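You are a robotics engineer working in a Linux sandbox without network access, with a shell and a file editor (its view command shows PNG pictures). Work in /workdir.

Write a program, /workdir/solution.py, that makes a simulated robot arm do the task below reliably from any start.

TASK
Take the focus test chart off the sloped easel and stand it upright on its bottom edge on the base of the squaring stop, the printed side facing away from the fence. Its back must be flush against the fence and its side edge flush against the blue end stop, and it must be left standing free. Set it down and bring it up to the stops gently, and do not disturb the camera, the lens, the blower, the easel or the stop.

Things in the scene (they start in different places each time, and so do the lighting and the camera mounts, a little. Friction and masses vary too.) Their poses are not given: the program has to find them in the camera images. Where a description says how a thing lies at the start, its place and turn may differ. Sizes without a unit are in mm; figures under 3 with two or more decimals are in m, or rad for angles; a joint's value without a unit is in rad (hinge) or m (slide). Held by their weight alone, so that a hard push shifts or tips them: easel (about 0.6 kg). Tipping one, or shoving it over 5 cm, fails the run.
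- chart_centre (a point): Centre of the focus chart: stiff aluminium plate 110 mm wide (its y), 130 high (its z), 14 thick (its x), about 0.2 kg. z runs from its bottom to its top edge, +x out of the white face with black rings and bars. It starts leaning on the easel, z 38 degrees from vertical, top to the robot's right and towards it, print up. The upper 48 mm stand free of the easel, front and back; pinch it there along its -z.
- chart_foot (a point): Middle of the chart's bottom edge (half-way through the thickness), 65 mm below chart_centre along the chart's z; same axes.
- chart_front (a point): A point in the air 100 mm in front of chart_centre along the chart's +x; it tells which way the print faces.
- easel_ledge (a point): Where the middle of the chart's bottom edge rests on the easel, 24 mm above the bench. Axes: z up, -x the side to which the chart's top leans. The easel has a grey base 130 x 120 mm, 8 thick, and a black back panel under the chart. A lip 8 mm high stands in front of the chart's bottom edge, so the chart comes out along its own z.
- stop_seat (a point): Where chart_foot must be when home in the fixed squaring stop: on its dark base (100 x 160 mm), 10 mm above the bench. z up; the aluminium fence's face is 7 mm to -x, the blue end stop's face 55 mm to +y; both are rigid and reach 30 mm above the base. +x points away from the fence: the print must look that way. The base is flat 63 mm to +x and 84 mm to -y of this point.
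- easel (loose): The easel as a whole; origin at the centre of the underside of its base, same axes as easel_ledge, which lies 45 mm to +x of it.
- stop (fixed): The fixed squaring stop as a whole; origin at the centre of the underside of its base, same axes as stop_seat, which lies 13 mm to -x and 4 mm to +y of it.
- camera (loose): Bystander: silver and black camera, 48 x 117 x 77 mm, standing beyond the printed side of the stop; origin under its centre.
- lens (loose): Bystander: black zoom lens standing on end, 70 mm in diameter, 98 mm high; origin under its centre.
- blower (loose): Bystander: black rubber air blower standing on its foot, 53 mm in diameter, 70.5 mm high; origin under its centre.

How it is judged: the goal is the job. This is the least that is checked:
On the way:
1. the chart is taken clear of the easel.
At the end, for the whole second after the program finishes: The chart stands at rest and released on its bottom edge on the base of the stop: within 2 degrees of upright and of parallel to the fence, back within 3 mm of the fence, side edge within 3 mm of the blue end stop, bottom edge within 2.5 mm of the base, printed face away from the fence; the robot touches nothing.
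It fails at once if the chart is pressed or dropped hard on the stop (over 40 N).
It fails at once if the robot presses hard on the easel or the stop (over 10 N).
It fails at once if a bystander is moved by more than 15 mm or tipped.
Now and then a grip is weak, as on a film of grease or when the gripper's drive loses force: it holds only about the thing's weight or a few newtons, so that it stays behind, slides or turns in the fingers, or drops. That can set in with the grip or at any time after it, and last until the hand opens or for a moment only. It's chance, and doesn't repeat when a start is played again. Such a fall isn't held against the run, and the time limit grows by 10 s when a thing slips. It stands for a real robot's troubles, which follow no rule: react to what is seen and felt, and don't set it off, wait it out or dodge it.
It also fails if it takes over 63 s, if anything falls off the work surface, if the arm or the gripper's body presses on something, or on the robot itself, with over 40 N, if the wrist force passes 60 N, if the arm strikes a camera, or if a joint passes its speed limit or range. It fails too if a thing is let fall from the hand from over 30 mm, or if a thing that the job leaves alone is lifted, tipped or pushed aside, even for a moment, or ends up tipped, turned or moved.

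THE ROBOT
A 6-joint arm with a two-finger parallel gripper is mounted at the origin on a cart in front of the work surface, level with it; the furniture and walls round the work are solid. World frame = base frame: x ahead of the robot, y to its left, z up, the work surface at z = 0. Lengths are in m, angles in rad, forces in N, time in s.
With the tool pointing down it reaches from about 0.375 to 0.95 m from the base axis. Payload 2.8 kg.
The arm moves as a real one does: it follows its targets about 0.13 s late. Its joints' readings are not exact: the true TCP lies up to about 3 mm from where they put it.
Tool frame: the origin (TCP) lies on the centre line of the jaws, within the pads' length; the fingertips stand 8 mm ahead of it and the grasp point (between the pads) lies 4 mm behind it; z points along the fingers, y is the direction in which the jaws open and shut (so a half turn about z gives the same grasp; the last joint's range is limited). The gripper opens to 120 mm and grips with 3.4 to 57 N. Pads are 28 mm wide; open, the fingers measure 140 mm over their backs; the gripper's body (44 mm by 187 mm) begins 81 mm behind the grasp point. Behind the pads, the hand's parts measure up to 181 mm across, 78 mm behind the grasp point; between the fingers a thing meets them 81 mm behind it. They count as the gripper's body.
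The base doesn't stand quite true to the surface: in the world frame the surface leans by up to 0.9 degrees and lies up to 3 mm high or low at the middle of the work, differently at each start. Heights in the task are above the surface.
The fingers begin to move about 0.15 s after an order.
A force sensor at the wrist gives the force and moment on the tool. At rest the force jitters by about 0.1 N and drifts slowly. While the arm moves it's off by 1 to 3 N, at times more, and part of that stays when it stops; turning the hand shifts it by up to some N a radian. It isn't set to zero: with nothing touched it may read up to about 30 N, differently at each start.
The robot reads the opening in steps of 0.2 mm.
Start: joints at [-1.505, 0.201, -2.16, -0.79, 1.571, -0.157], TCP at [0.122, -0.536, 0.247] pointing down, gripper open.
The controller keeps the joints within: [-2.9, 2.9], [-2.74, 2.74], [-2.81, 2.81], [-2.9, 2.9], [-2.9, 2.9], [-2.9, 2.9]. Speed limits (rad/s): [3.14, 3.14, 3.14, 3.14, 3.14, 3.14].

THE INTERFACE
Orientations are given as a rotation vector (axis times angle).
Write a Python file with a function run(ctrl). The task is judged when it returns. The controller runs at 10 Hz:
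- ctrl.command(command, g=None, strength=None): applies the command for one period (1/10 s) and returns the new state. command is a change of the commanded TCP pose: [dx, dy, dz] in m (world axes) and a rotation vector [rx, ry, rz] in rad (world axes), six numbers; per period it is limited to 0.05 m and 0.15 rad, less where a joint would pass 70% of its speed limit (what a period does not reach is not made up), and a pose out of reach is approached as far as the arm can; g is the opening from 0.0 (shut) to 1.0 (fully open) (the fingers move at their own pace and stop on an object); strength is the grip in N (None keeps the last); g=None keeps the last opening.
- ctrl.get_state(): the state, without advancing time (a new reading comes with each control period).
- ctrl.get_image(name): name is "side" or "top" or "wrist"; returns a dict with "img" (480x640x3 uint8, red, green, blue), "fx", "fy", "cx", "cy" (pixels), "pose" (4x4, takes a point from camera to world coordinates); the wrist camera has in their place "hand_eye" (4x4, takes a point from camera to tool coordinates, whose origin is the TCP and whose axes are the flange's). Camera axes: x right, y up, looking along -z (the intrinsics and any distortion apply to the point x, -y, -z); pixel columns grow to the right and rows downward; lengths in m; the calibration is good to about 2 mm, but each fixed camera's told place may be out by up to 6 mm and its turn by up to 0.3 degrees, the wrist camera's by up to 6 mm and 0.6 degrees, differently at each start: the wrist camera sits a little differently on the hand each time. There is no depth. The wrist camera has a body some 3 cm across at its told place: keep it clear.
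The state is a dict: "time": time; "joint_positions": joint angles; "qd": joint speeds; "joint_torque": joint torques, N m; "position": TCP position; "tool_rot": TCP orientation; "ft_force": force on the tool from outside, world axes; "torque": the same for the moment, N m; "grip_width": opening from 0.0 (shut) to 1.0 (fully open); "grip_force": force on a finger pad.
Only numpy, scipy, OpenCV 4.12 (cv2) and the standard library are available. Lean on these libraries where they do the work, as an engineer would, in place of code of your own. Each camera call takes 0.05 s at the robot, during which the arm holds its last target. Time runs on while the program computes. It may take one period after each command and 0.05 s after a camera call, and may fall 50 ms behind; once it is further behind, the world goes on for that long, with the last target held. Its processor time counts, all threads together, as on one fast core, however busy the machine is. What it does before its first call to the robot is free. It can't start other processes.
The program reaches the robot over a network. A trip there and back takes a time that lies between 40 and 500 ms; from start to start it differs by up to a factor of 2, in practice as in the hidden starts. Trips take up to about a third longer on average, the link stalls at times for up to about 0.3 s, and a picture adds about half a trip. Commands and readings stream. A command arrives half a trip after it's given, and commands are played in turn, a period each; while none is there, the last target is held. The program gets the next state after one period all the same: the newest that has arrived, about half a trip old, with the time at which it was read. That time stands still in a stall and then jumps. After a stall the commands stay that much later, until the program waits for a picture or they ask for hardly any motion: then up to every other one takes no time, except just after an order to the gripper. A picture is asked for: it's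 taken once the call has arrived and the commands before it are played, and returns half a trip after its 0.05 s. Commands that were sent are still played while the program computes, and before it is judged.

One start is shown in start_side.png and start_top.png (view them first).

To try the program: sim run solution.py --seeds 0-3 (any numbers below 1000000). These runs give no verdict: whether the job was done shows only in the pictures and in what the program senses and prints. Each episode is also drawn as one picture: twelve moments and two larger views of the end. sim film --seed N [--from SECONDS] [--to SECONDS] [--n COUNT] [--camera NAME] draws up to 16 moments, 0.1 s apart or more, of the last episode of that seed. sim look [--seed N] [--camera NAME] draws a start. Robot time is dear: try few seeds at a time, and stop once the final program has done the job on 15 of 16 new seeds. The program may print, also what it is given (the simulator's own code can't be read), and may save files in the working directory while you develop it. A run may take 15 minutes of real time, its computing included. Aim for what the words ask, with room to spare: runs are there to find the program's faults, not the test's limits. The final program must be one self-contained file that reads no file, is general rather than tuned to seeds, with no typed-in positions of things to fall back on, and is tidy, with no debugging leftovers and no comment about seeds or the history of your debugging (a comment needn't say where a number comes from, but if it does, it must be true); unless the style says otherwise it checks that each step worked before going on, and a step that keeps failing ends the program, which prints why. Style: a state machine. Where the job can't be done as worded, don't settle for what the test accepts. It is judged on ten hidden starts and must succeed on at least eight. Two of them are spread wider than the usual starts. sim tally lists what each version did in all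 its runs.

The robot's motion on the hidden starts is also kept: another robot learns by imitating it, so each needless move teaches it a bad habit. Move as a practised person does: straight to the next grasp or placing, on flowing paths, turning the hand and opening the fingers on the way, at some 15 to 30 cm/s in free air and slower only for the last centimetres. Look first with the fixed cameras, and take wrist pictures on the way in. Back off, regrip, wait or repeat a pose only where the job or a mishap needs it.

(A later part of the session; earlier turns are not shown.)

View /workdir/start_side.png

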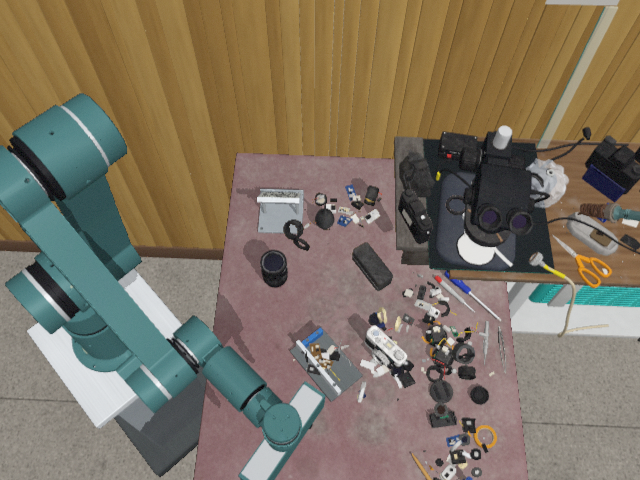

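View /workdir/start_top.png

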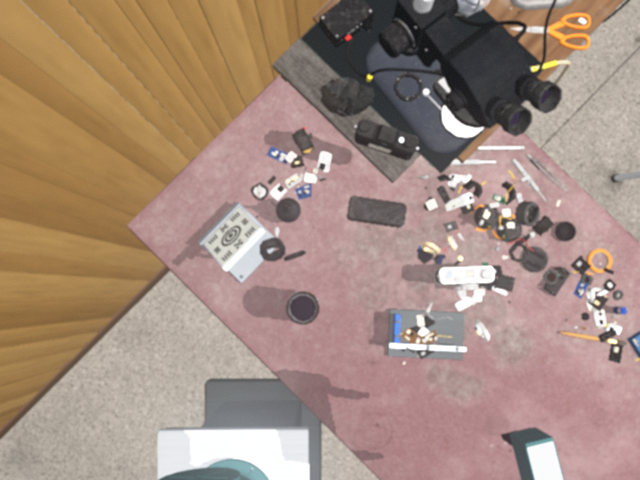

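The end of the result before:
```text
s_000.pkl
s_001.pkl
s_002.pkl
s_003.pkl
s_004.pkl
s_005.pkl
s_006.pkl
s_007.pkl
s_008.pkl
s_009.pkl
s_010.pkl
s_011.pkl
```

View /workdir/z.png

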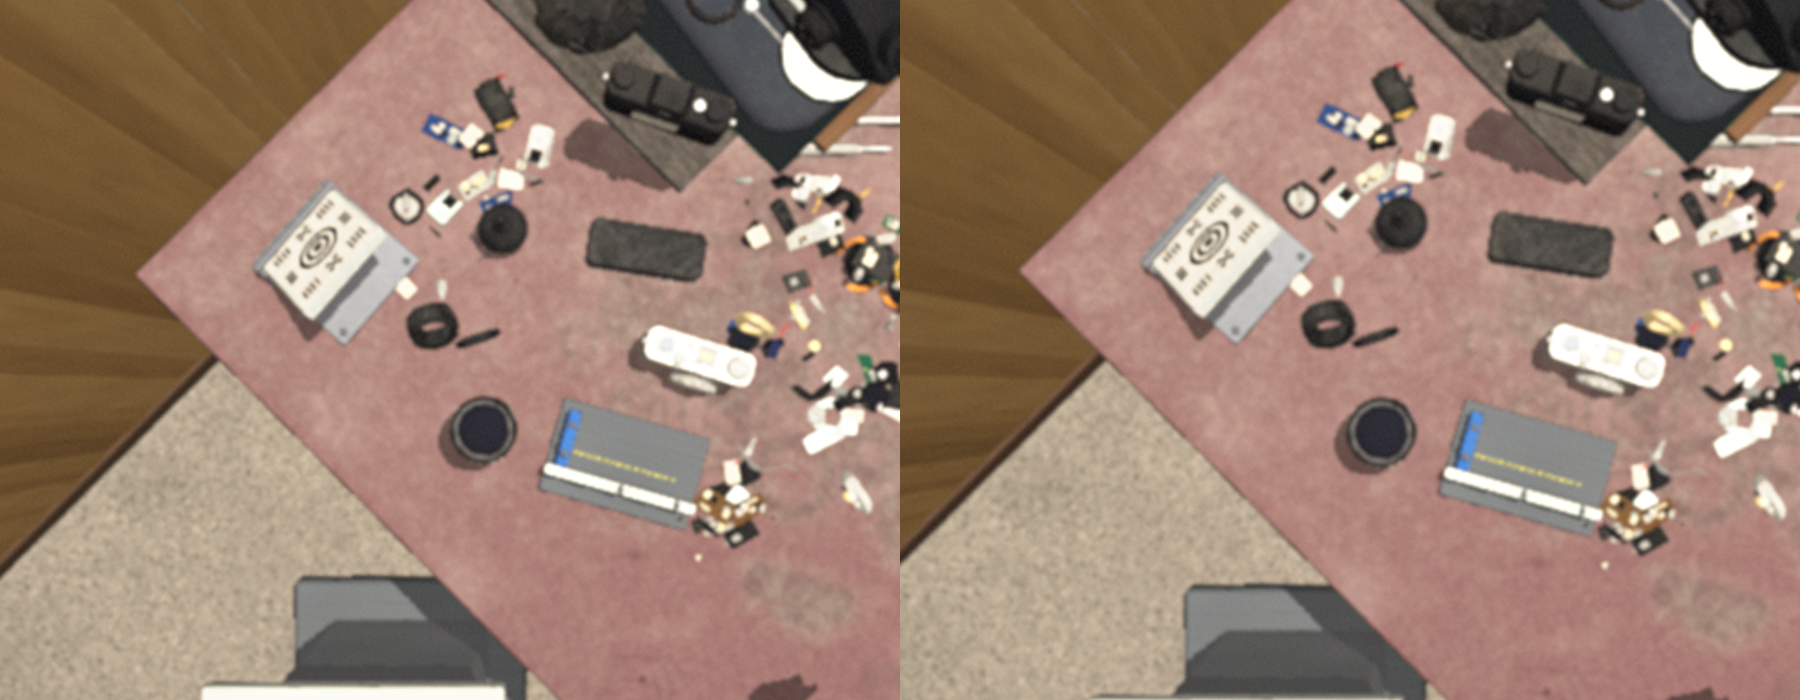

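```bash
cd /workdir; cat > ex1.py <<'E'
import numpy as np, pickle
from scipy.spatial.transform import Rotation as R
def run(ctrl):
    s=ctrl.get_state(); log=[]; pics=[]
    st={'p':s['position'].copy(),'R':R.from_rotvec(s['tool_rot'])}
    def step(p,r,g=None):
        s=ctrl.command(np.r_[p-st['p'],(r*st['R'].inv()).as_rotvec()],g)
        st['p'],st['R']=p,r; log.append((p,r.as_rotvec(),s))
    def move(p,r,T,g=None):
        p0,r0=st['p'],st['R']; n=int(T*10); w=(r*r0.inv()).as_rotvec()
        for i in range(1,n+1):
            t=i/n; u=t*t*(3-2*t); step(p0+u*(np.array(p)-p0),R.from_rotvec(u*w)*r0,g)
    def pic(names=('wrist',)):
        for i in range(5): step(st['p'],st['R'])
        for n in names:
            c=ctrl.get_image(n); c['state']=ctrl.get_state(); c['name']=n; pics.append(c)
    def tool(yaw,tilt): return R.from_euler('z',yaw,degrees=True)*R.from_euler('y',-tilt,degrees=True)*R.from_matrix(np.array([[0,-1,0],[-1,0,0],[0,0,-1]]).T)
    pic(('wrist','top','side'))
    move([.375,-.27,.24],tool(-15,0),2); pic()
    move([.375,-.27,.13],tool(-15,0),1); pic()
    move([.42,-.15,.25],tool(20,10),1.5); pic()
    c=np.array([.600,.029,.075]); F=R.from_euler('z',52,degrees=True)*R.from_euler('y',-38,degrees=True)
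    move(c+F.apply([0.03,-0.03,.20]),tool(45,30),1.5,.5); pic()
    move(c+F.apply([0,0,.14]),tool(52,38),1); pic()
    move(c+F.apply([0,0,.10]),tool(52,38),1); pic(('wrist','top','side'))
    move(c+[0,0,.18],tool(52,0),1.5,1.); pic()
    move(c+[0.05,0.06,.16],tool(52,-20),1.5,1.); pic()
    move(c+[0.0,0.06,.12],tool(0,0),1.5,1.); pic()
    move(st['p'],st['R'],1.5,.117); pic()
    pickle.dump((log,pics),open('/workdir/d/ex1.pkl','wb'))
E
sim run ex1.py --seeds 1; python3 -c "
import pickle,cv2,numpy as np
from scipy.spatial.transform import Rotation as R
np.set_printoptions(precision=3,suppress=True,linewidth=200)
log,pics=pickle.load(open('d/ex1.pkl','rb'))
I=[p['img'][...,::-1] for p in pics if p['name']=='wrist'][1:]
cv2.imwrite('z.png',np.vstack([np.hstack(I[i:i+3]) for i in range(0,9,3)]))
for p,r,s in log[:105]: print(round(s['time'],2),p,(s['position']-p)*1e3,np.degrees((R.from_rotvec(s['tool_rot'])*R.from_rotvec(r).inv()).as_rotvec()),s['ft_force'],s['torque'],round(s['grip_width'],3))
for p in pics: print(p['state']['time'],p['state']['joint_positions'])
"
```

View /workdir/z.png

```text
seed 1: stopped at 16.04 s: the arm or the gripper's body pressed on something with over 40 N (gripper body/arm wrist3 on panelling_c0) (16.04 s)
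  peaks (forces smoothed over 0.04 s; joint_speed as a share of its limit): {'wrist_N': 46.29, 'joint_speed': 0.29}
seed 1 drawn, picture: /workdir/pics/film_13_1.png
1 run
Traceback (most recent call last):
  File "<string>", line 5, in <module>
    log,pics=pickle.load(open('d/ex1.pkl','rb'))
                         ~~~~^^^^^^^^^^^^^^^^^^
FileNotFoundError: [Errno 2] No such file or directory: 'd/ex1.pkl'
```

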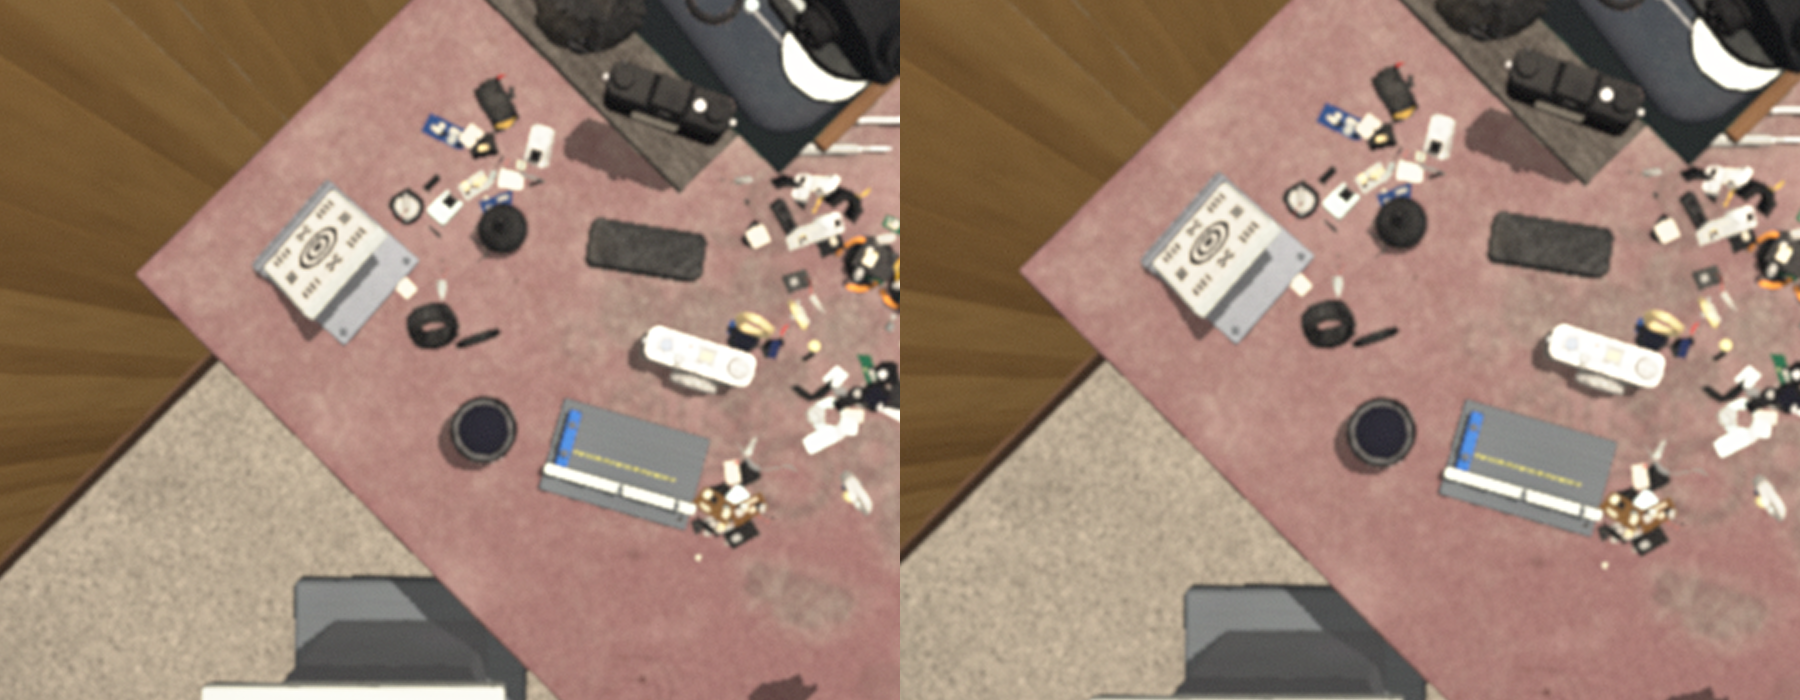

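View /workdir/pics/film_13_1.png

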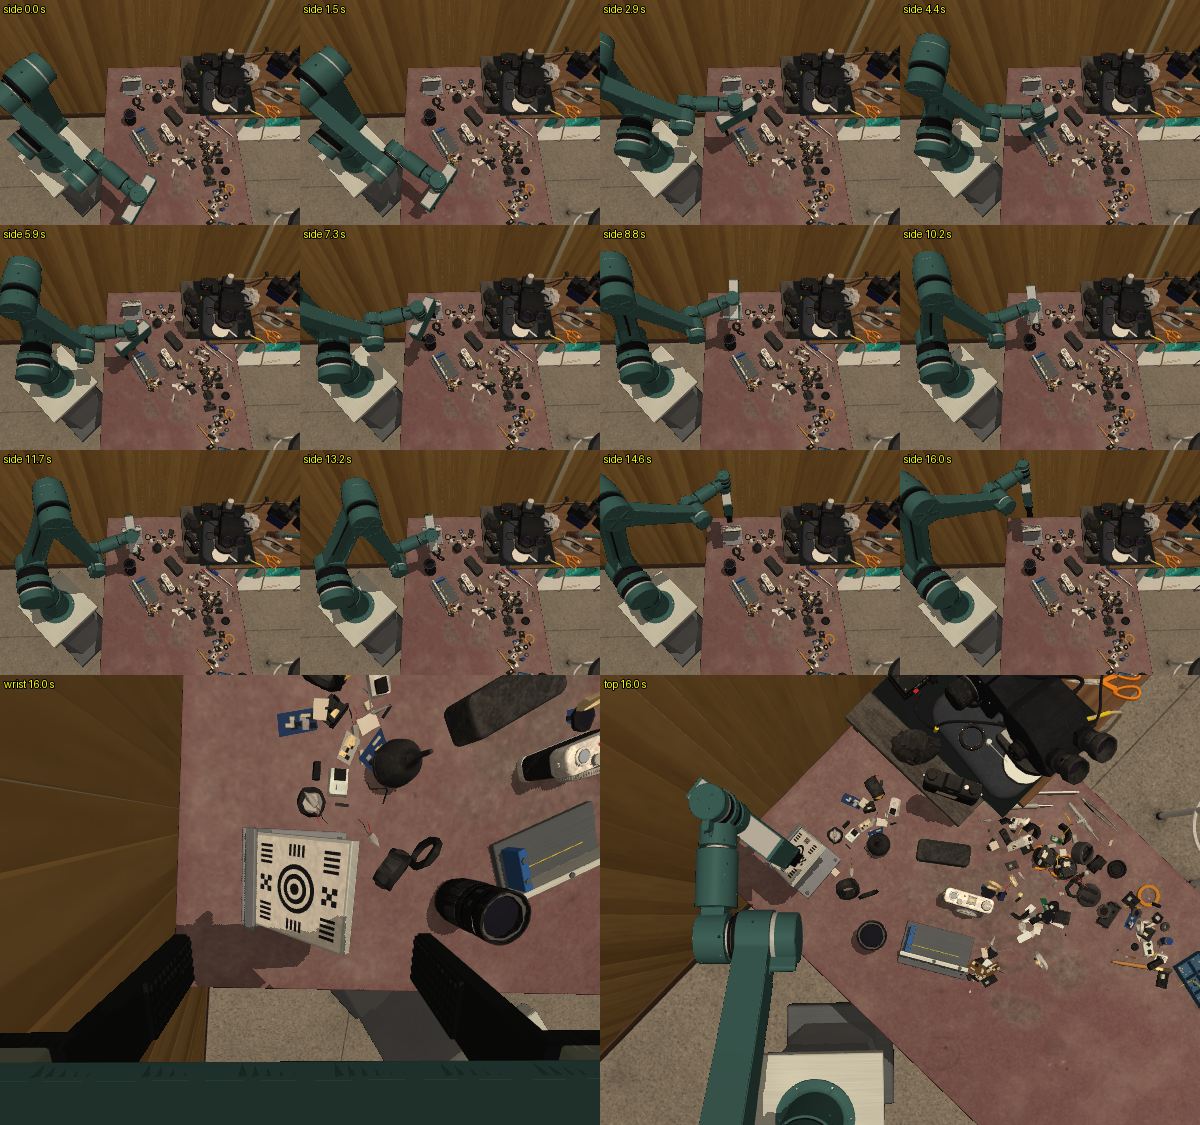

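```bash
cd /workdir; python3 - <<'E'
s=open('ex1.py').read()
s=s.replace("    move(c+[0.05,0.06,.16],tool(52,-20),1.5,1.); pic()\n    move(c+[0.0,0.06,.12],tool(0,0),1.5,1.); pic()\n","    move(c+[0.0,0.0,.085],tool(52,0),1.,1.); pic()\n")
s=s.replace("move(st['p'],st['R'],1.5,.117)","move(st['p']+[0,0,.04],tool(-10,0),1.5,.117)")
s=s.replace("pics.append(c)\n","pics.append(c)\n        pickle.dump((log,pics),open('/workdir/d/ex1.pkl','wb'))\n")
open('ex1.py','w').write(s)
E
sim run ex1.py --seeds 1; python3 -c "
import pickle,cv2,numpy as np
from scipy.spatial.transform import Rotation as R
np.set_printoptions(precision=3,suppress=True,linewidth=200)
log,pics=pickle.load(open('d/ex1.pkl','rb'))
I=[p['img'][...,::-1] for p in pics if p['name']=='wrist'][1:]
cv2.imwrite('z.png',np.vstack([np.hstack(I[i:i+3]) for i in range(0,9,3)]))
for p,r,s in log[:115]: print(round(s['time'],2),p,((s['position']-p)*1e3).round(1),np.degrees((R.from_rotvec(s['tool_rot'])*R.from_rotvec(r).inv()).as_rotvec()).round(2),s['ft_force'].round(2),s['torque'],round(s['grip_width'],3))
for p in pics: print(p['state']['time'],p['state']['joint_positions'])
"
```

View /workdir/z.png

```text
seed 1: ran (20.32 s, 0.06 s of it while the program computed)
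  peaks (forces smoothed over 0.04 s; joint_speed as a share of its limit): {'wrist_N': 1.72, 'joint_speed': 0.34}
seed 1 drawn, picture: /workdir/pics/film_14_1.png
1 run
0.07 [ 0.121 -0.535  0.245] [-0.  -0.   0.1] [-0.01  0.   -0.  ] [ 0.84 -4.69 -2.19] [-0.001 -0.008  0.007] 1.001
0.17 [ 0.121 -0.535  0.245] [-0.  -0.1  0.1] [-0.01 -0.   -0.  ] [ 0.69 -4.77 -2.23] [ 0.017 -0.003  0.014] 1.001
0.28 [ 0.121 -0.535  0.245] [-0.  -0.1  0.1] [-0.01  0.   -0.  ] [ 0.53 -4.85 -2.41] [0.017 0.003 0.013] 1.001
0.38 [ 0.121 -0.535  0.245] [-0.  -0.1  0.1] [-0.01 -0.   -0.  ] [ 0.5  -4.75 -2.23] [ 0.015 -0.001  0.015] 1.001
0.47 [ 0.121 -0.535  0.245] [ 0.  -0.1  0.1] [-0.01 -0.    0.  ] [ 0.63 -4.75 -2.19] [0.014 0.003 0.011] 1.001
0.99 [ 0.123 -0.533  0.245] [-1.8 -2.   0.2] [-0.01 -0.    0.2 ] [ 0.62 -4.79 -2.5 ] [0.013 0.004 0.02 ] 1.001
1.09 [ 0.129 -0.528  0.245] [-7.2 -7.5  0.6] [-0.03  0.    0.68] [ 0.3  -4.42 -2.24] [0.023 0.005 0.02 ] 1.001
1.19 [ 0.137 -0.519  0.245] [-13.1 -16.    3.3] [-0.34 -0.01  1.12] [ 0.14 -5.33 -2.12] [-0.046  0.011  0.022] 1.001
1.29 [ 0.148 -0.508  0.245] [-17.7 -21.1   3.5] [-0.4  -0.02  1.68] [ 0.37 -4.99 -1.11] [-0.013  0.017  0.025] 1.001
1.39 [ 0.161 -0.494  0.245] [-21.7 -24.4   2.4] [-0.25 -0.01  2.22] [ 1.18 -4.66 -2.38] [0.005 0.014 0.026] 1.001
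1.49 [ 0.176 -0.478  0.244] [-25.2 -28.7   2.9] [-0.3  -0.01  2.65] [ 0.41 -4.56 -1.72] [-0.007 -0.001  0.023] 1.001
1.59 [ 0.193 -0.46   0.244] [-28.2 -31.9   3. ] [-0.29 -0.01  3.  ] [-0.21 -3.65 -2.77] [ 0.01  -0.004  0.02 ] 1.001
1.69 [ 0.211 -0.442  0.244] [-30.4 -34.5   3.2] [-0.3  -0.02  3.27] [ 0.2  -5.12 -2.3 ] [ 0.01  -0.007  0.027] 1.001
1.79 [ 0.229 -0.422  0.243] [-32.  -36.4   3.3] [-0.31 -0.03  3.47] [-0.65 -3.93 -1.61] [ 0.015 -0.008  0.019] 1.001
1.89 [ 0.248 -0.403  0.243] [-32.9 -37.6   3.4] [-0.31 -0.04  3.59] [ 0.3  -4.9  -1.13] [ 0.007 -0.013  0.034] 1.001
1.99 [ 0.267 -0.383  0.242] [-33.1 -38.    3.6] [-0.32 -0.05  3.65] [ 0.31 -4.54 -2.17] [ 0.008 -0.012  0.033] 1.001
2.09 [ 0.286 -0.363  0.242] [-32.7 -37.6   3.6] [-0.32 -0.07  3.62] [ 1.16 -4.61 -2.52] [ 0.009 -0.016  0.033] 1.001
2.19 [ 0.304 -0.345  0.242] [-31.5 -36.6   3.7] [-0.31 -0.09  3.53] [ 1.62 -3.44 -2.68] [ 0.018 -0.009  0.041] 1.001
2.29 [ 0.32  -0.327  0.241] [-29.7 -34.8   3.7] [-0.3  -0.11  3.36] [ 1.76 -4.19 -1.31] [ 0.016 -0.017  0.038] 1.001
2.39 [ 0.335 -0.311  0.241] [-27.3 -32.2   3.7] [-0.28 -0.13  3.12] [ 1.11 -4.3  -1.32] [ 0.02  -0.003  0.031] 1.001
2.49 [ 0.349 -0.298  0.241] [-24.2 -28.9   3.6] [-0.27 -0.13  2.8 ] [ 1.08 -3.93 -2.16] [ 0.036 -0.029  0.036] 1.001
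2.59 [ 0.36  -0.286  0.24 ] [-20.6 -25.    3.7] [-0.28 -0.12  2.41] [ 0.79 -3.74 -2.34] [ 0.021 -0.04   0.038] 1.001
2.69 [ 0.368 -0.277  0.24 ] [-16.5 -20.    4.2] [-0.33 -0.17  1.95] [ 0.76 -5.   -1.65] [ 0.011 -0.026  0.043] 1.001
2.79 [ 0.373 -0.272  0.24 ] [-12.  -13.8   4.4] [-0.36 -0.2   1.41] [ 0.6  -4.5  -1.33] [ 0.033 -0.043  0.041] 1.001
2.89 [ 0.375 -0.27   0.24 ] [-6.9 -6.9  4.3] [-0.35 -0.21  0.8 ] [ 0.51 -4.32 -1.63] [ 0.033 -0.049  0.047] 1.001
2.99 [ 0.375 -0.27   0.24 ] [-3.3 -1.7  3. ] [-0.28 -0.07  0.31] [ 0.25 -4.58 -2.16] [ 0.046 -0.032  0.056] 1.001
3.09 [ 0.375 -0.27   0.24 ] [-1.2 -0.7  2.2] [-0.28  0.    0.09] [ 0.53 -4.4  -2.16] [ 0.023 -0.037  0.045] 1.001
3.19 [ 0.375 -0.27   0.24 ] [-0.6 -0.8  1.7] [-0.27  0.06  0.  ] [ 0.72 -4.76 -2.32] [ 0.017 -0.014  0.048] 1.001
3.29 [ 0.375 -0.27   0.24 ] [-0.4 -1.   1.3] [-0.25  0.09 -0.02] [ 0.89 -4.34 -2.26] [ 0.006 -0.018  0.045] 1.001
3.39 [ 0.375 -0.27   0.24 ] [-0.2 -1.1  1.1] [-0.24  0.1  -0.02] [ 0.45 -4.64 -2.06] [ 0.019 -0.032  0.049] 1.001
3.63 [ 0.375 -0.27   0.237] [ 0.  -1.2  4.1] [-0.25  0.11 -0.  ] [ 0.64 -4.46 -2.06] [ 0.017 -0.021  0.037] 1.001
3.73 [ 0.375 -0.27   0.229] [ 0.8 -1.9 12.3] [-0.36  0.01  0.  ] [ 0.41 -4.41 -2.17] [0.022 0.    0.043] 1.001
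3.83 [ 0.375 -0.27   0.216] [ 3.1 -4.3 22.8] [-0.67 -0.28  0.  ] [ 0.8  -4.87 -1.44] [-0.023 -0.051  0.046] 1.001
3.93 [ 0.375 -0.27   0.201] [ 3.  -4.2 28.2] [-0.62 -0.24  0.01] [-0.39 -4.49 -3.09] [ 0.026 -0.003  0.045] 1.001
4.03 [ 0.375 -0.27   0.185] [ 3.  -4.2 31.5] [-0.6  -0.21  0.01] [ 0.41 -4.2  -2.11] [ 0.01  -0.015  0.031] 1.001
4.13 [ 0.375 -0.27   0.169] [ 3.1 -4.3 32.6] [-0.57 -0.19  0.01] [ 0.76 -4.61 -1.76] [ 0.01  -0.015  0.063] 1.001
4.23 [ 0.375 -0.27   0.154] [ 3.2 -4.3 31.2] [-0.54 -0.16  0.  ] [ 0.93 -5.25 -2.32] [ 0.022 -0.007  0.044] 1.001
4.33 [ 0.375 -0.27   0.141] [ 3.1 -4.3 27.4] [-0.51 -0.13  0.  ] [ 0.39 -4.95 -1.49] [ 0.014 -0.012  0.049] 1.001
4.43 [ 0.375 -0.27   0.133] [ 3.1 -4.3 21.2] [-0.47 -0.09  0.  ] [ 0.68 -4.94 -1.82] [ 0.025 -0.026  0.051] 1.001
4.53 [ 0.375 -0.27   0.13 ] [ 2.9 -4.1 12.6] [-0.43 -0.05  0.  ] [ 0.93 -4.42 -2.18] [ 0.016 -0.034  0.043] 1.001
4.63 [ 0.375 -0.27   0.13 ] [ 2.6 -3.8  5.2] [-0.38 -0.01  0.  ] [ 1.45 -4.61 -2.33] [-0.001 -0.03   0.054] 1.001
4.73 [ 0.375 -0.27   0.13 ] [ 1.8 -2.9  2.3] [-0.34  0.03  0.  ] [ 0.63 -4.57 -2.24] [ 0.026 -0.013  0.04 ] 1.001
4.83 [ 0.375 -0.27   0.13 ] [ 1.4 -2.5  2.1] [-0.38 -0.01  0.  ] [ 0.66 -4.59 -1.73] [ 0.009 -0.017  0.051] 1.001
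4.93 [ 0.375 -0.27   0.13 ] [ 1.  -2.   1.8] [-0.35  0.02  0.01] [ 0.45 -4.68 -1.89] [ 0.018 -0.016  0.05 ] 1.001
5.03 [ 0.375 -0.27   0.13 ] [ 0.7 -1.7  1.6] [-0.32  0.05  0.  ] [ 0.64 -4.84 -1.89] [ 0.013 -0.014  0.046] 1.001
5.28 [ 0.376 -0.268  0.132] [-0.2 -2.9 -0.2] [-0.29  0.21 -0.44] [ 0.97 -4.63 -1.56] [ 0.026 -0.022  0.046] 1.001
5.38 [ 0.377 -0.264  0.136] [-2.  -6.6 -4.7] [-0.28  0.6  -1.65] [ 0.6  -4.99 -2.26] [ 0.001 -0.013  0.046] 1.001
5.47 [ 0.38  -0.258  0.142] [ -4.5 -10.9 -10.9] [-0.3   1.18 -2.87] [ 0.07 -4.85 -3.2 ] [0.012 0.01  0.045] 1.001
5.58 [ 0.383 -0.249  0.151] [ -4.9 -15.3 -13.3] [-0.46  1.27 -3.91] [ 1.29 -5.07 -2.12] [-0.014 -0.023  0.045] 1.001
5.67 [ 0.387 -0.239  0.161] [ -6.1 -17.8 -15.9] [-0.41  1.51 -4.76] [ 0.85 -4.5  -2.49] [0.013 0.007 0.046] 1.001
5.78 [ 0.391 -0.228  0.172] [ -6.7 -20.2 -17.6] [-0.46  1.64 -5.43] [ 0.34 -4.25 -2.46] [0.004 0.019 0.049] 1.001
5.88 [ 0.395 -0.216  0.184] [ -7.3 -21.7 -19. ] [-0.48  1.75 -5.9 ] [ 0.43 -4.83 -2.3 ] [0.002 0.03  0.035] 1.001
5.97 [ 0.4   -0.204  0.196] [ -7.6 -22.5 -19.8] [-0.49  1.79 -6.15] [-0.66 -5.08 -2.54] [0.01  0.041 0.036] 1.001
6.08 [ 0.404 -0.192  0.208] [ -7.7 -22.5 -19.8] [-0.5   1.77 -6.18] [ 0.98 -5.56 -1.2 ] [0.01  0.056 0.025] 1.001
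6.17 [ 0.408 -0.181  0.219] [ -7.5 -21.8 -19. ] [-0.51  1.68 -5.98] [ 0.32 -4.77 -1.98] [0.002 0.073 0.026] 1.001
6.28 [ 0.412 -0.171  0.229] [ -7.  -20.3 -17.4] [-0.52  1.53 -5.56] [ 0.65 -4.68 -1.61] [-0.016  0.082  0.019] 1.001
6.38 [ 0.415 -0.162  0.238] [ -6.8 -17.5 -15.7] [-0.48  1.38 -4.92] [-0.04 -4.12 -2.26] [-0.001  0.09   0.021] 1.001
6.47 [ 0.418 -0.156  0.244] [ -6.9 -13.6 -13.8] [-0.39  1.23 -4.05] [ 1.44 -4.94 -2.65] [-0.006  0.087  0.028] 1.001
6.58 [ 0.419 -0.152  0.248] [ -6.9  -8.7 -11.6] [-0.21  1.08 -2.94] [-0.31 -3.89 -2.07] [0.014 0.155 0.005] 1.001
6.67 [ 0.42 -0.15  0.25] [-3.9 -5.1 -5.9] [-0.26  0.56 -1.63] [ 0.46 -5.08 -1.82] [-0.012  0.104  0.014] 1.001
6.78 [ 0.42 -0.15  0.25] [-1.6 -2.3 -1.5] [-0.29  0.16 -0.59] [ 0.59 -4.48 -2.02] [-0.019  0.118 -0.   ] 1.001
6.88 [ 0.42 -0.15  0.25] [-0.8 -1.2  0. ] [-0.27  0.05 -0.18] [ 0.88 -4.32 -2.07] [-0.021  0.141  0.001] 1.001
6.97 [ 0.42 -0.15  0.25] [-0.5 -1.   0.3] [-0.24  0.03 -0.09] [ 0.57 -4.55 -2.15] [-0.041  0.127  0.004] 1.001
7.08 [ 0.42 -0.15  0.25] [-0.3 -1.1  0.5] [-0.24  0.01 -0.07] [ 0.82 -4.54 -1.9 ] [-0.025  0.132 -0.005] 1.001
7.17 [ 0.42 -0.15  0.25] [-0.2 -1.1  0.6] [-0.25 -0.   -0.06] [ 0.85 -4.52 -2.25] [-0.029  0.131  0.002] 1.001
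7.42 [ 0.422 -0.149  0.25 ] [-1.8 -2.2  0.7] [-0.39  0.19 -0.36] [ 0.51 -4.83 -2.3 ] [-0.032  0.128  0.016] 1.001
7.52 [ 0.427 -0.146  0.25 ] [-6.3 -4.6  1. ] [-0.72  0.71 -1.11] [ 0.31 -4.77 -1.94] [-0.053  0.163  0.004] 1.001
7.62 [ 0.435 -0.141  0.25 ] [-11.8  -7.1   2.2] [-1.1   1.29 -1.97] [-0.22 -4.65 -2.44] [-0.046  0.18  -0.007] 0.87
7.72 [ 0.445 -0.136  0.25 ] [-15.9  -9.9   2.7] [-1.49  1.72 -2.75] [ 0.56 -4.85 -1.42] [-0.07   0.178  0.016] 0.645
7.82 [ 0.457 -0.129  0.25 ] [-19.3 -12.1   2.1] [-1.75  2.17 -3.39] [-0.34 -4.62 -0.82] [-0.07   0.184 -0.009] 0.519
7.92 [ 0.47  -0.121  0.25 ] [-21.9 -13.8   1.5] [-1.93  2.53 -3.87] [-0.38 -5.26 -1.57] [-0.083  0.194 -0.008] 0.503
8.02 [ 0.484 -0.113  0.25 ] [-23.7 -14.9   1. ] [-2.05  2.78 -4.2 ] [ 0.17 -3.98 -1.2 ] [-0.121  0.222 -0.002] 0.499
8.12 [ 0.498 -0.105  0.251] [-24.7 -15.5   0.8] [-2.11  2.92 -4.38] [ 0.67 -4.35 -1.77] [-0.125  0.228 -0.02 ] 0.499
8.22 [ 0.512 -0.097  0.251] [-24.7 -15.6   0.7] [-2.12  2.94 -4.41] [ 0.77 -3.88 -3.22] [-0.151  0.24  -0.017] 0.499
8.32 [ 0.525 -0.089  0.251] [-23.9 -15.2   0.5] [-2.05  2.85 -4.27] [-0.06 -4.89 -2.08] [-0.167  0.251 -0.027] 0.499
8.42 [ 0.537 -0.082  0.251] [-22.2 -14.2   0.4] [-1.91  2.66 -3.98] [ 0.88 -4.62 -1.12] [-0.2    0.258 -0.027] 0.499
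8.52 [ 0.548 -0.076  0.251] [-19.5 -12.7   0.2] [-1.71  2.35 -3.53] [ 0.04 -4.4  -1.99] [-0.229  0.286 -0.029] 0.499
8.62 [ 0.555 -0.072  0.251] [-16.  -10.6   0.2] [-1.43  1.92 -2.92] [ 0.84 -3.92 -2.8 ] [-0.232  0.281 -0.035] 0.499
8.72 [ 0.561 -0.069  0.251] [-11.5  -8.    0.3] [-1.09  1.36 -2.16] [ 0.59 -4.61 -2.54] [-0.267  0.302 -0.04 ] 0.499
8.82 [ 0.562 -0.068  0.251] [-6.2 -4.9  0.5] [-0.69  0.7  -1.24] [ 0.8  -5.19 -1.95] [-0.26   0.297 -0.043] 0.499
8.92 [ 0.562 -0.068  0.251] [-2.  -2.5  0.6] [-0.37  0.18 -0.51] [ 0.09 -4.41 -2.36] [-0.275  0.312 -0.048] 0.499
9.02 [ 0.562 -0.068  0.251] [-0.4 -1.5  0.8] [-0.25 -0.05 -0.23] [ 0.71 -4.72 -2.48] [-0.287  0.328 -0.062] 0.499
9.12 [ 0.562 -0.068  0.251] [-0.1 -1.3  1. ] [-0.22 -0.12 -0.15] [ 0.7  -4.79 -2.09] [-0.286  0.318 -0.031] 0.499
9.22 [ 0.562 -0.068  0.251] [ 0.1 -1.2  1.2] [-0.21 -0.15 -0.14] [ 0.77 -4.73 -2.03] [-0.282  0.318 -0.036] 0.499
9.32 [ 0.562 -0.068  0.251] [ 0.1 -1.3  1.2] [-0.21 -0.16 -0.14] [ 0.55 -4.58 -2.21] [-0.296  0.318 -0.037] 0.499
9.56 [ 0.562 -0.067  0.249] [ 0.6 -2.1  3.1] [-0.38 -0.01 -0.34] [ 0.9  -4.76 -1.93] [-0.292  0.316 -0.024] 0.499
9.66 [ 0.561 -0.065  0.244] [ 2.3 -4.1  8. ] [-0.8   0.24 -0.76] [ 0.35 -5.03 -1.82] [-0.314  0.327 -0.03 ] 0.499
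9.76 [ 0.559 -0.062  0.237] [ 5.8 -6.6 14.9] [-1.35  0.28 -1.17] [ 0.94 -4.94 -1.16] [-0.306  0.28  -0.058] 0.499
9.86 [ 0.557 -0.058  0.228] [ 6.6 -6.8 18.1] [-1.65  0.58 -1.42] [ 1.17 -4.82 -1.49] [-0.294  0.296 -0.036] 0.499
9.96 [ 0.555 -0.053  0.218] [ 5.8 -6.2 18.5] [-1.75  0.99 -1.56] [ 0.35 -4.59 -2.24] [-0.307  0.334 -0.033] 0.499
10.06 [ 0.552 -0.049  0.208] [ 6.1 -6.5 19.1] [-1.83  1.07 -1.64] [ 1.41 -4.25 -1.39] [-0.324  0.31  -0.045] 0.499
10.16 [ 0.55  -0.045  0.2  ] [ 5.9 -6.3 18.3] [-1.77  1.05 -1.59] [ 0.59 -4.88 -1.35] [-0.353  0.314 -0.042] 0.499
10.26 [ 0.549 -0.042  0.192] [ 5.4 -5.5 16. ] [-1.58  0.93 -1.39] [ 1.32 -4.81 -1.22] [-0.378  0.321 -0.047] 0.499
10.36 [ 0.547 -0.04   0.187] [ 4.5 -4.1 12.3] [-1.27  0.68 -1.04] [ 1.24 -4.72 -1.77] [-0.379  0.334 -0.042] 0.499
10.46 [ 0.547 -0.039  0.185] [ 2.9 -2.2  7.1] [-0.79  0.34 -0.58] [ 0.93 -4.42 -1.85] [-0.396  0.351 -0.028] 0.499
10.56 [ 0.547 -0.039  0.185] [ 1.3 -1.   2.7] [-0.38  0.07 -0.24] [ 0.59 -4.79 -2.82] [-0.418  0.348 -0.033] 0.499
10.66 [ 0.547 -0.039  0.185] [ 0.7 -0.9  1.4] [-0.24 -0.1  -0.14] [ 0.72 -4.49 -2.07] [-0.411  0.35  -0.054] 0.499
10.76 [ 0.547 -0.039  0.185] [ 0.7 -1.1  1.6] [-0.22 -0.21 -0.13] [ 0.63 -4.63 -2.19] [-0.399  0.346 -0.045] 0.499
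10.86 [ 0.547 -0.039  0.185] [ 0.5 -1.2  1.5] [-0.21 -0.21 -0.14] [ 1.05 -4.49 -1.97] [-0.409  0.34  -0.033] 0.499
10.96 [ 0.547 -0.039  0.185] [ 0.4 -1.2  1.5] [-0.2  -0.2  -0.16] [ 1.17 -4.31 -1.89] [-0.413  0.343 -0.046] 0.499
11.2 [ 0.547 -0.038  0.184] [-0.2 -1.8  2.3] [-0.19 -0.19 -0.17] [ 1.17 -4.59 -2.07] [-0.402  0.332 -0.043] 0.499
11.3 [ 0.549 -0.037  0.182] [-1.3 -3.3  4.1] [-0.19 -0.19 -0.17] [ 0.74 -4.53 -2.21] [-0.403  0.338 -0.031] 0.499
11.4 [ 0.55  -0.035  0.179] [-2.7 -5.6  6.2] [-0.22 -0.25 -0.18] [ 1.18 -4.71 -1.93] [-0.396  0.327 -0.046] 0.499
11.5 [ 0.552 -0.032  0.174] [-4.4 -7.5  7.2] [-0.11 -0.11 -0.38] [ 0.81 -5.15 -1.94] [-0.425  0.329 -0.05 ] 0.499
11.6 [ 0.555 -0.029  0.17 ] [-6.1 -6.8  7.4] [ 0.04  0.05 -0.35] [-0.   -4.47 -2.  ] [-0.407  0.35  -0.042] 0.499
11.7 [ 0.557 -0.026  0.165] [-5.7 -6.2  8.1] [ 0.08 -0.01 -0.27] [ 0.31 -4.95 -2.39] [-0.413  0.333 -0.043] 0.499
11.8 [ 0.559 -0.024  0.161] [-4.6 -5.9  8.3] [-0.   -0.08 -0.21] [ 0.71 -4.57 -1.93] [-0.403  0.329 -0.044] 0.499
11.9 [ 0.561 -0.022  0.157] [-3.7 -5.2  7.4] [-0.06 -0.09 -0.17] [ 0.64 -4.31 -1.38] [-0.418  0.343 -0.058] 0.499
12.0 [ 0.562 -0.02   0.155] [-2.7 -4.2  5.9] [-0.09 -0.1  -0.15] [ 1.3  -5.28 -2.39] [-0.411  0.334 -0.044] 0.499
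12.1 [ 0.562 -0.02   0.154] [-1.5 -2.8  3.6] [-0.11 -0.11 -0.15] [ 1.17 -4.32 -2.54] [-0.418  0.356 -0.048] 0.499
12.2 [ 0.562 -0.02   0.154] [-0.5 -1.6  1.7] [-0.13 -0.11 -0.15] [ 0.78 -4.3  -2.21] [-0.403  0.344 -0.057] 0.499
12.3 [ 0.562 -0.02   0.154] [-0.1 -1.2  1.1] [-0.15 -0.13 -0.16] [ 0.71 -4.31 -1.78] [-0.405  0.334 -0.038] 0.499
12.4 [ 0.562 -0.02   0.154] [ 0.2 -1.2  1.2] [-0.17 -0.17 -0.16] [ 0.7  -4.88 -1.73] [-0.398  0.344 -0.055] 0.499
12.5 [ 0.562 -0.02   0.154] [ 0.2 -1.2  1.3] [-0.17 -0.17 -0.17] [ 0.72 -4.5  -1.92] [-0.417  0.329 -0.039] 0.499
12.6 [ 0.562 -0.02   0.154] [ 0.2 -1.2  1.3] [-0.18 -0.17 -0.17] [ 0.61 -4.76 -1.63] [-0.408  0.348 -0.05 ] 0.499
0.6167 [-1.505  0.201 -2.16  -0.786  1.571 -0.157]
0.7583 [-1.505  0.201 -2.16  -0.786  1.571 -0.157]
0.8917 [-1.506  0.201 -2.16  -0.786  1.571 -0.157]
3.5333 [-0.811  0.024 -2.393 -0.848  1.566  1.022]
5.175 [-0.811  0.384 -2.49  -1.305  1.566  1.022]
7.3167 [-0.614 -0.049 -2.524 -1.007  1.71   0.615]
9.4583 [-0.476  0.264 -2.34  -1.213  2.065  0.356]
11.1 [-0.5    0.477 -2.434 -1.473  2.222  0.21 ]
12.7417 [-0.449  0.622 -2.404 -1.626  2.214  0.273]
12.8833 [-0.449  0.622 -2.404 -1.626  2.214  0.272]
13.0167 [-0.449  0.622 -2.404 -1.626  2.214  0.273]
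15.1583 [-0.097  0.285 -2.012 -0.73   1.568  0.567]
16.8 [-0.097  0.478 -2.088 -0.999  1.568  0.567]
18.9417 [-0.096  0.391 -2.06  -0.879  1.566  1.649]
```

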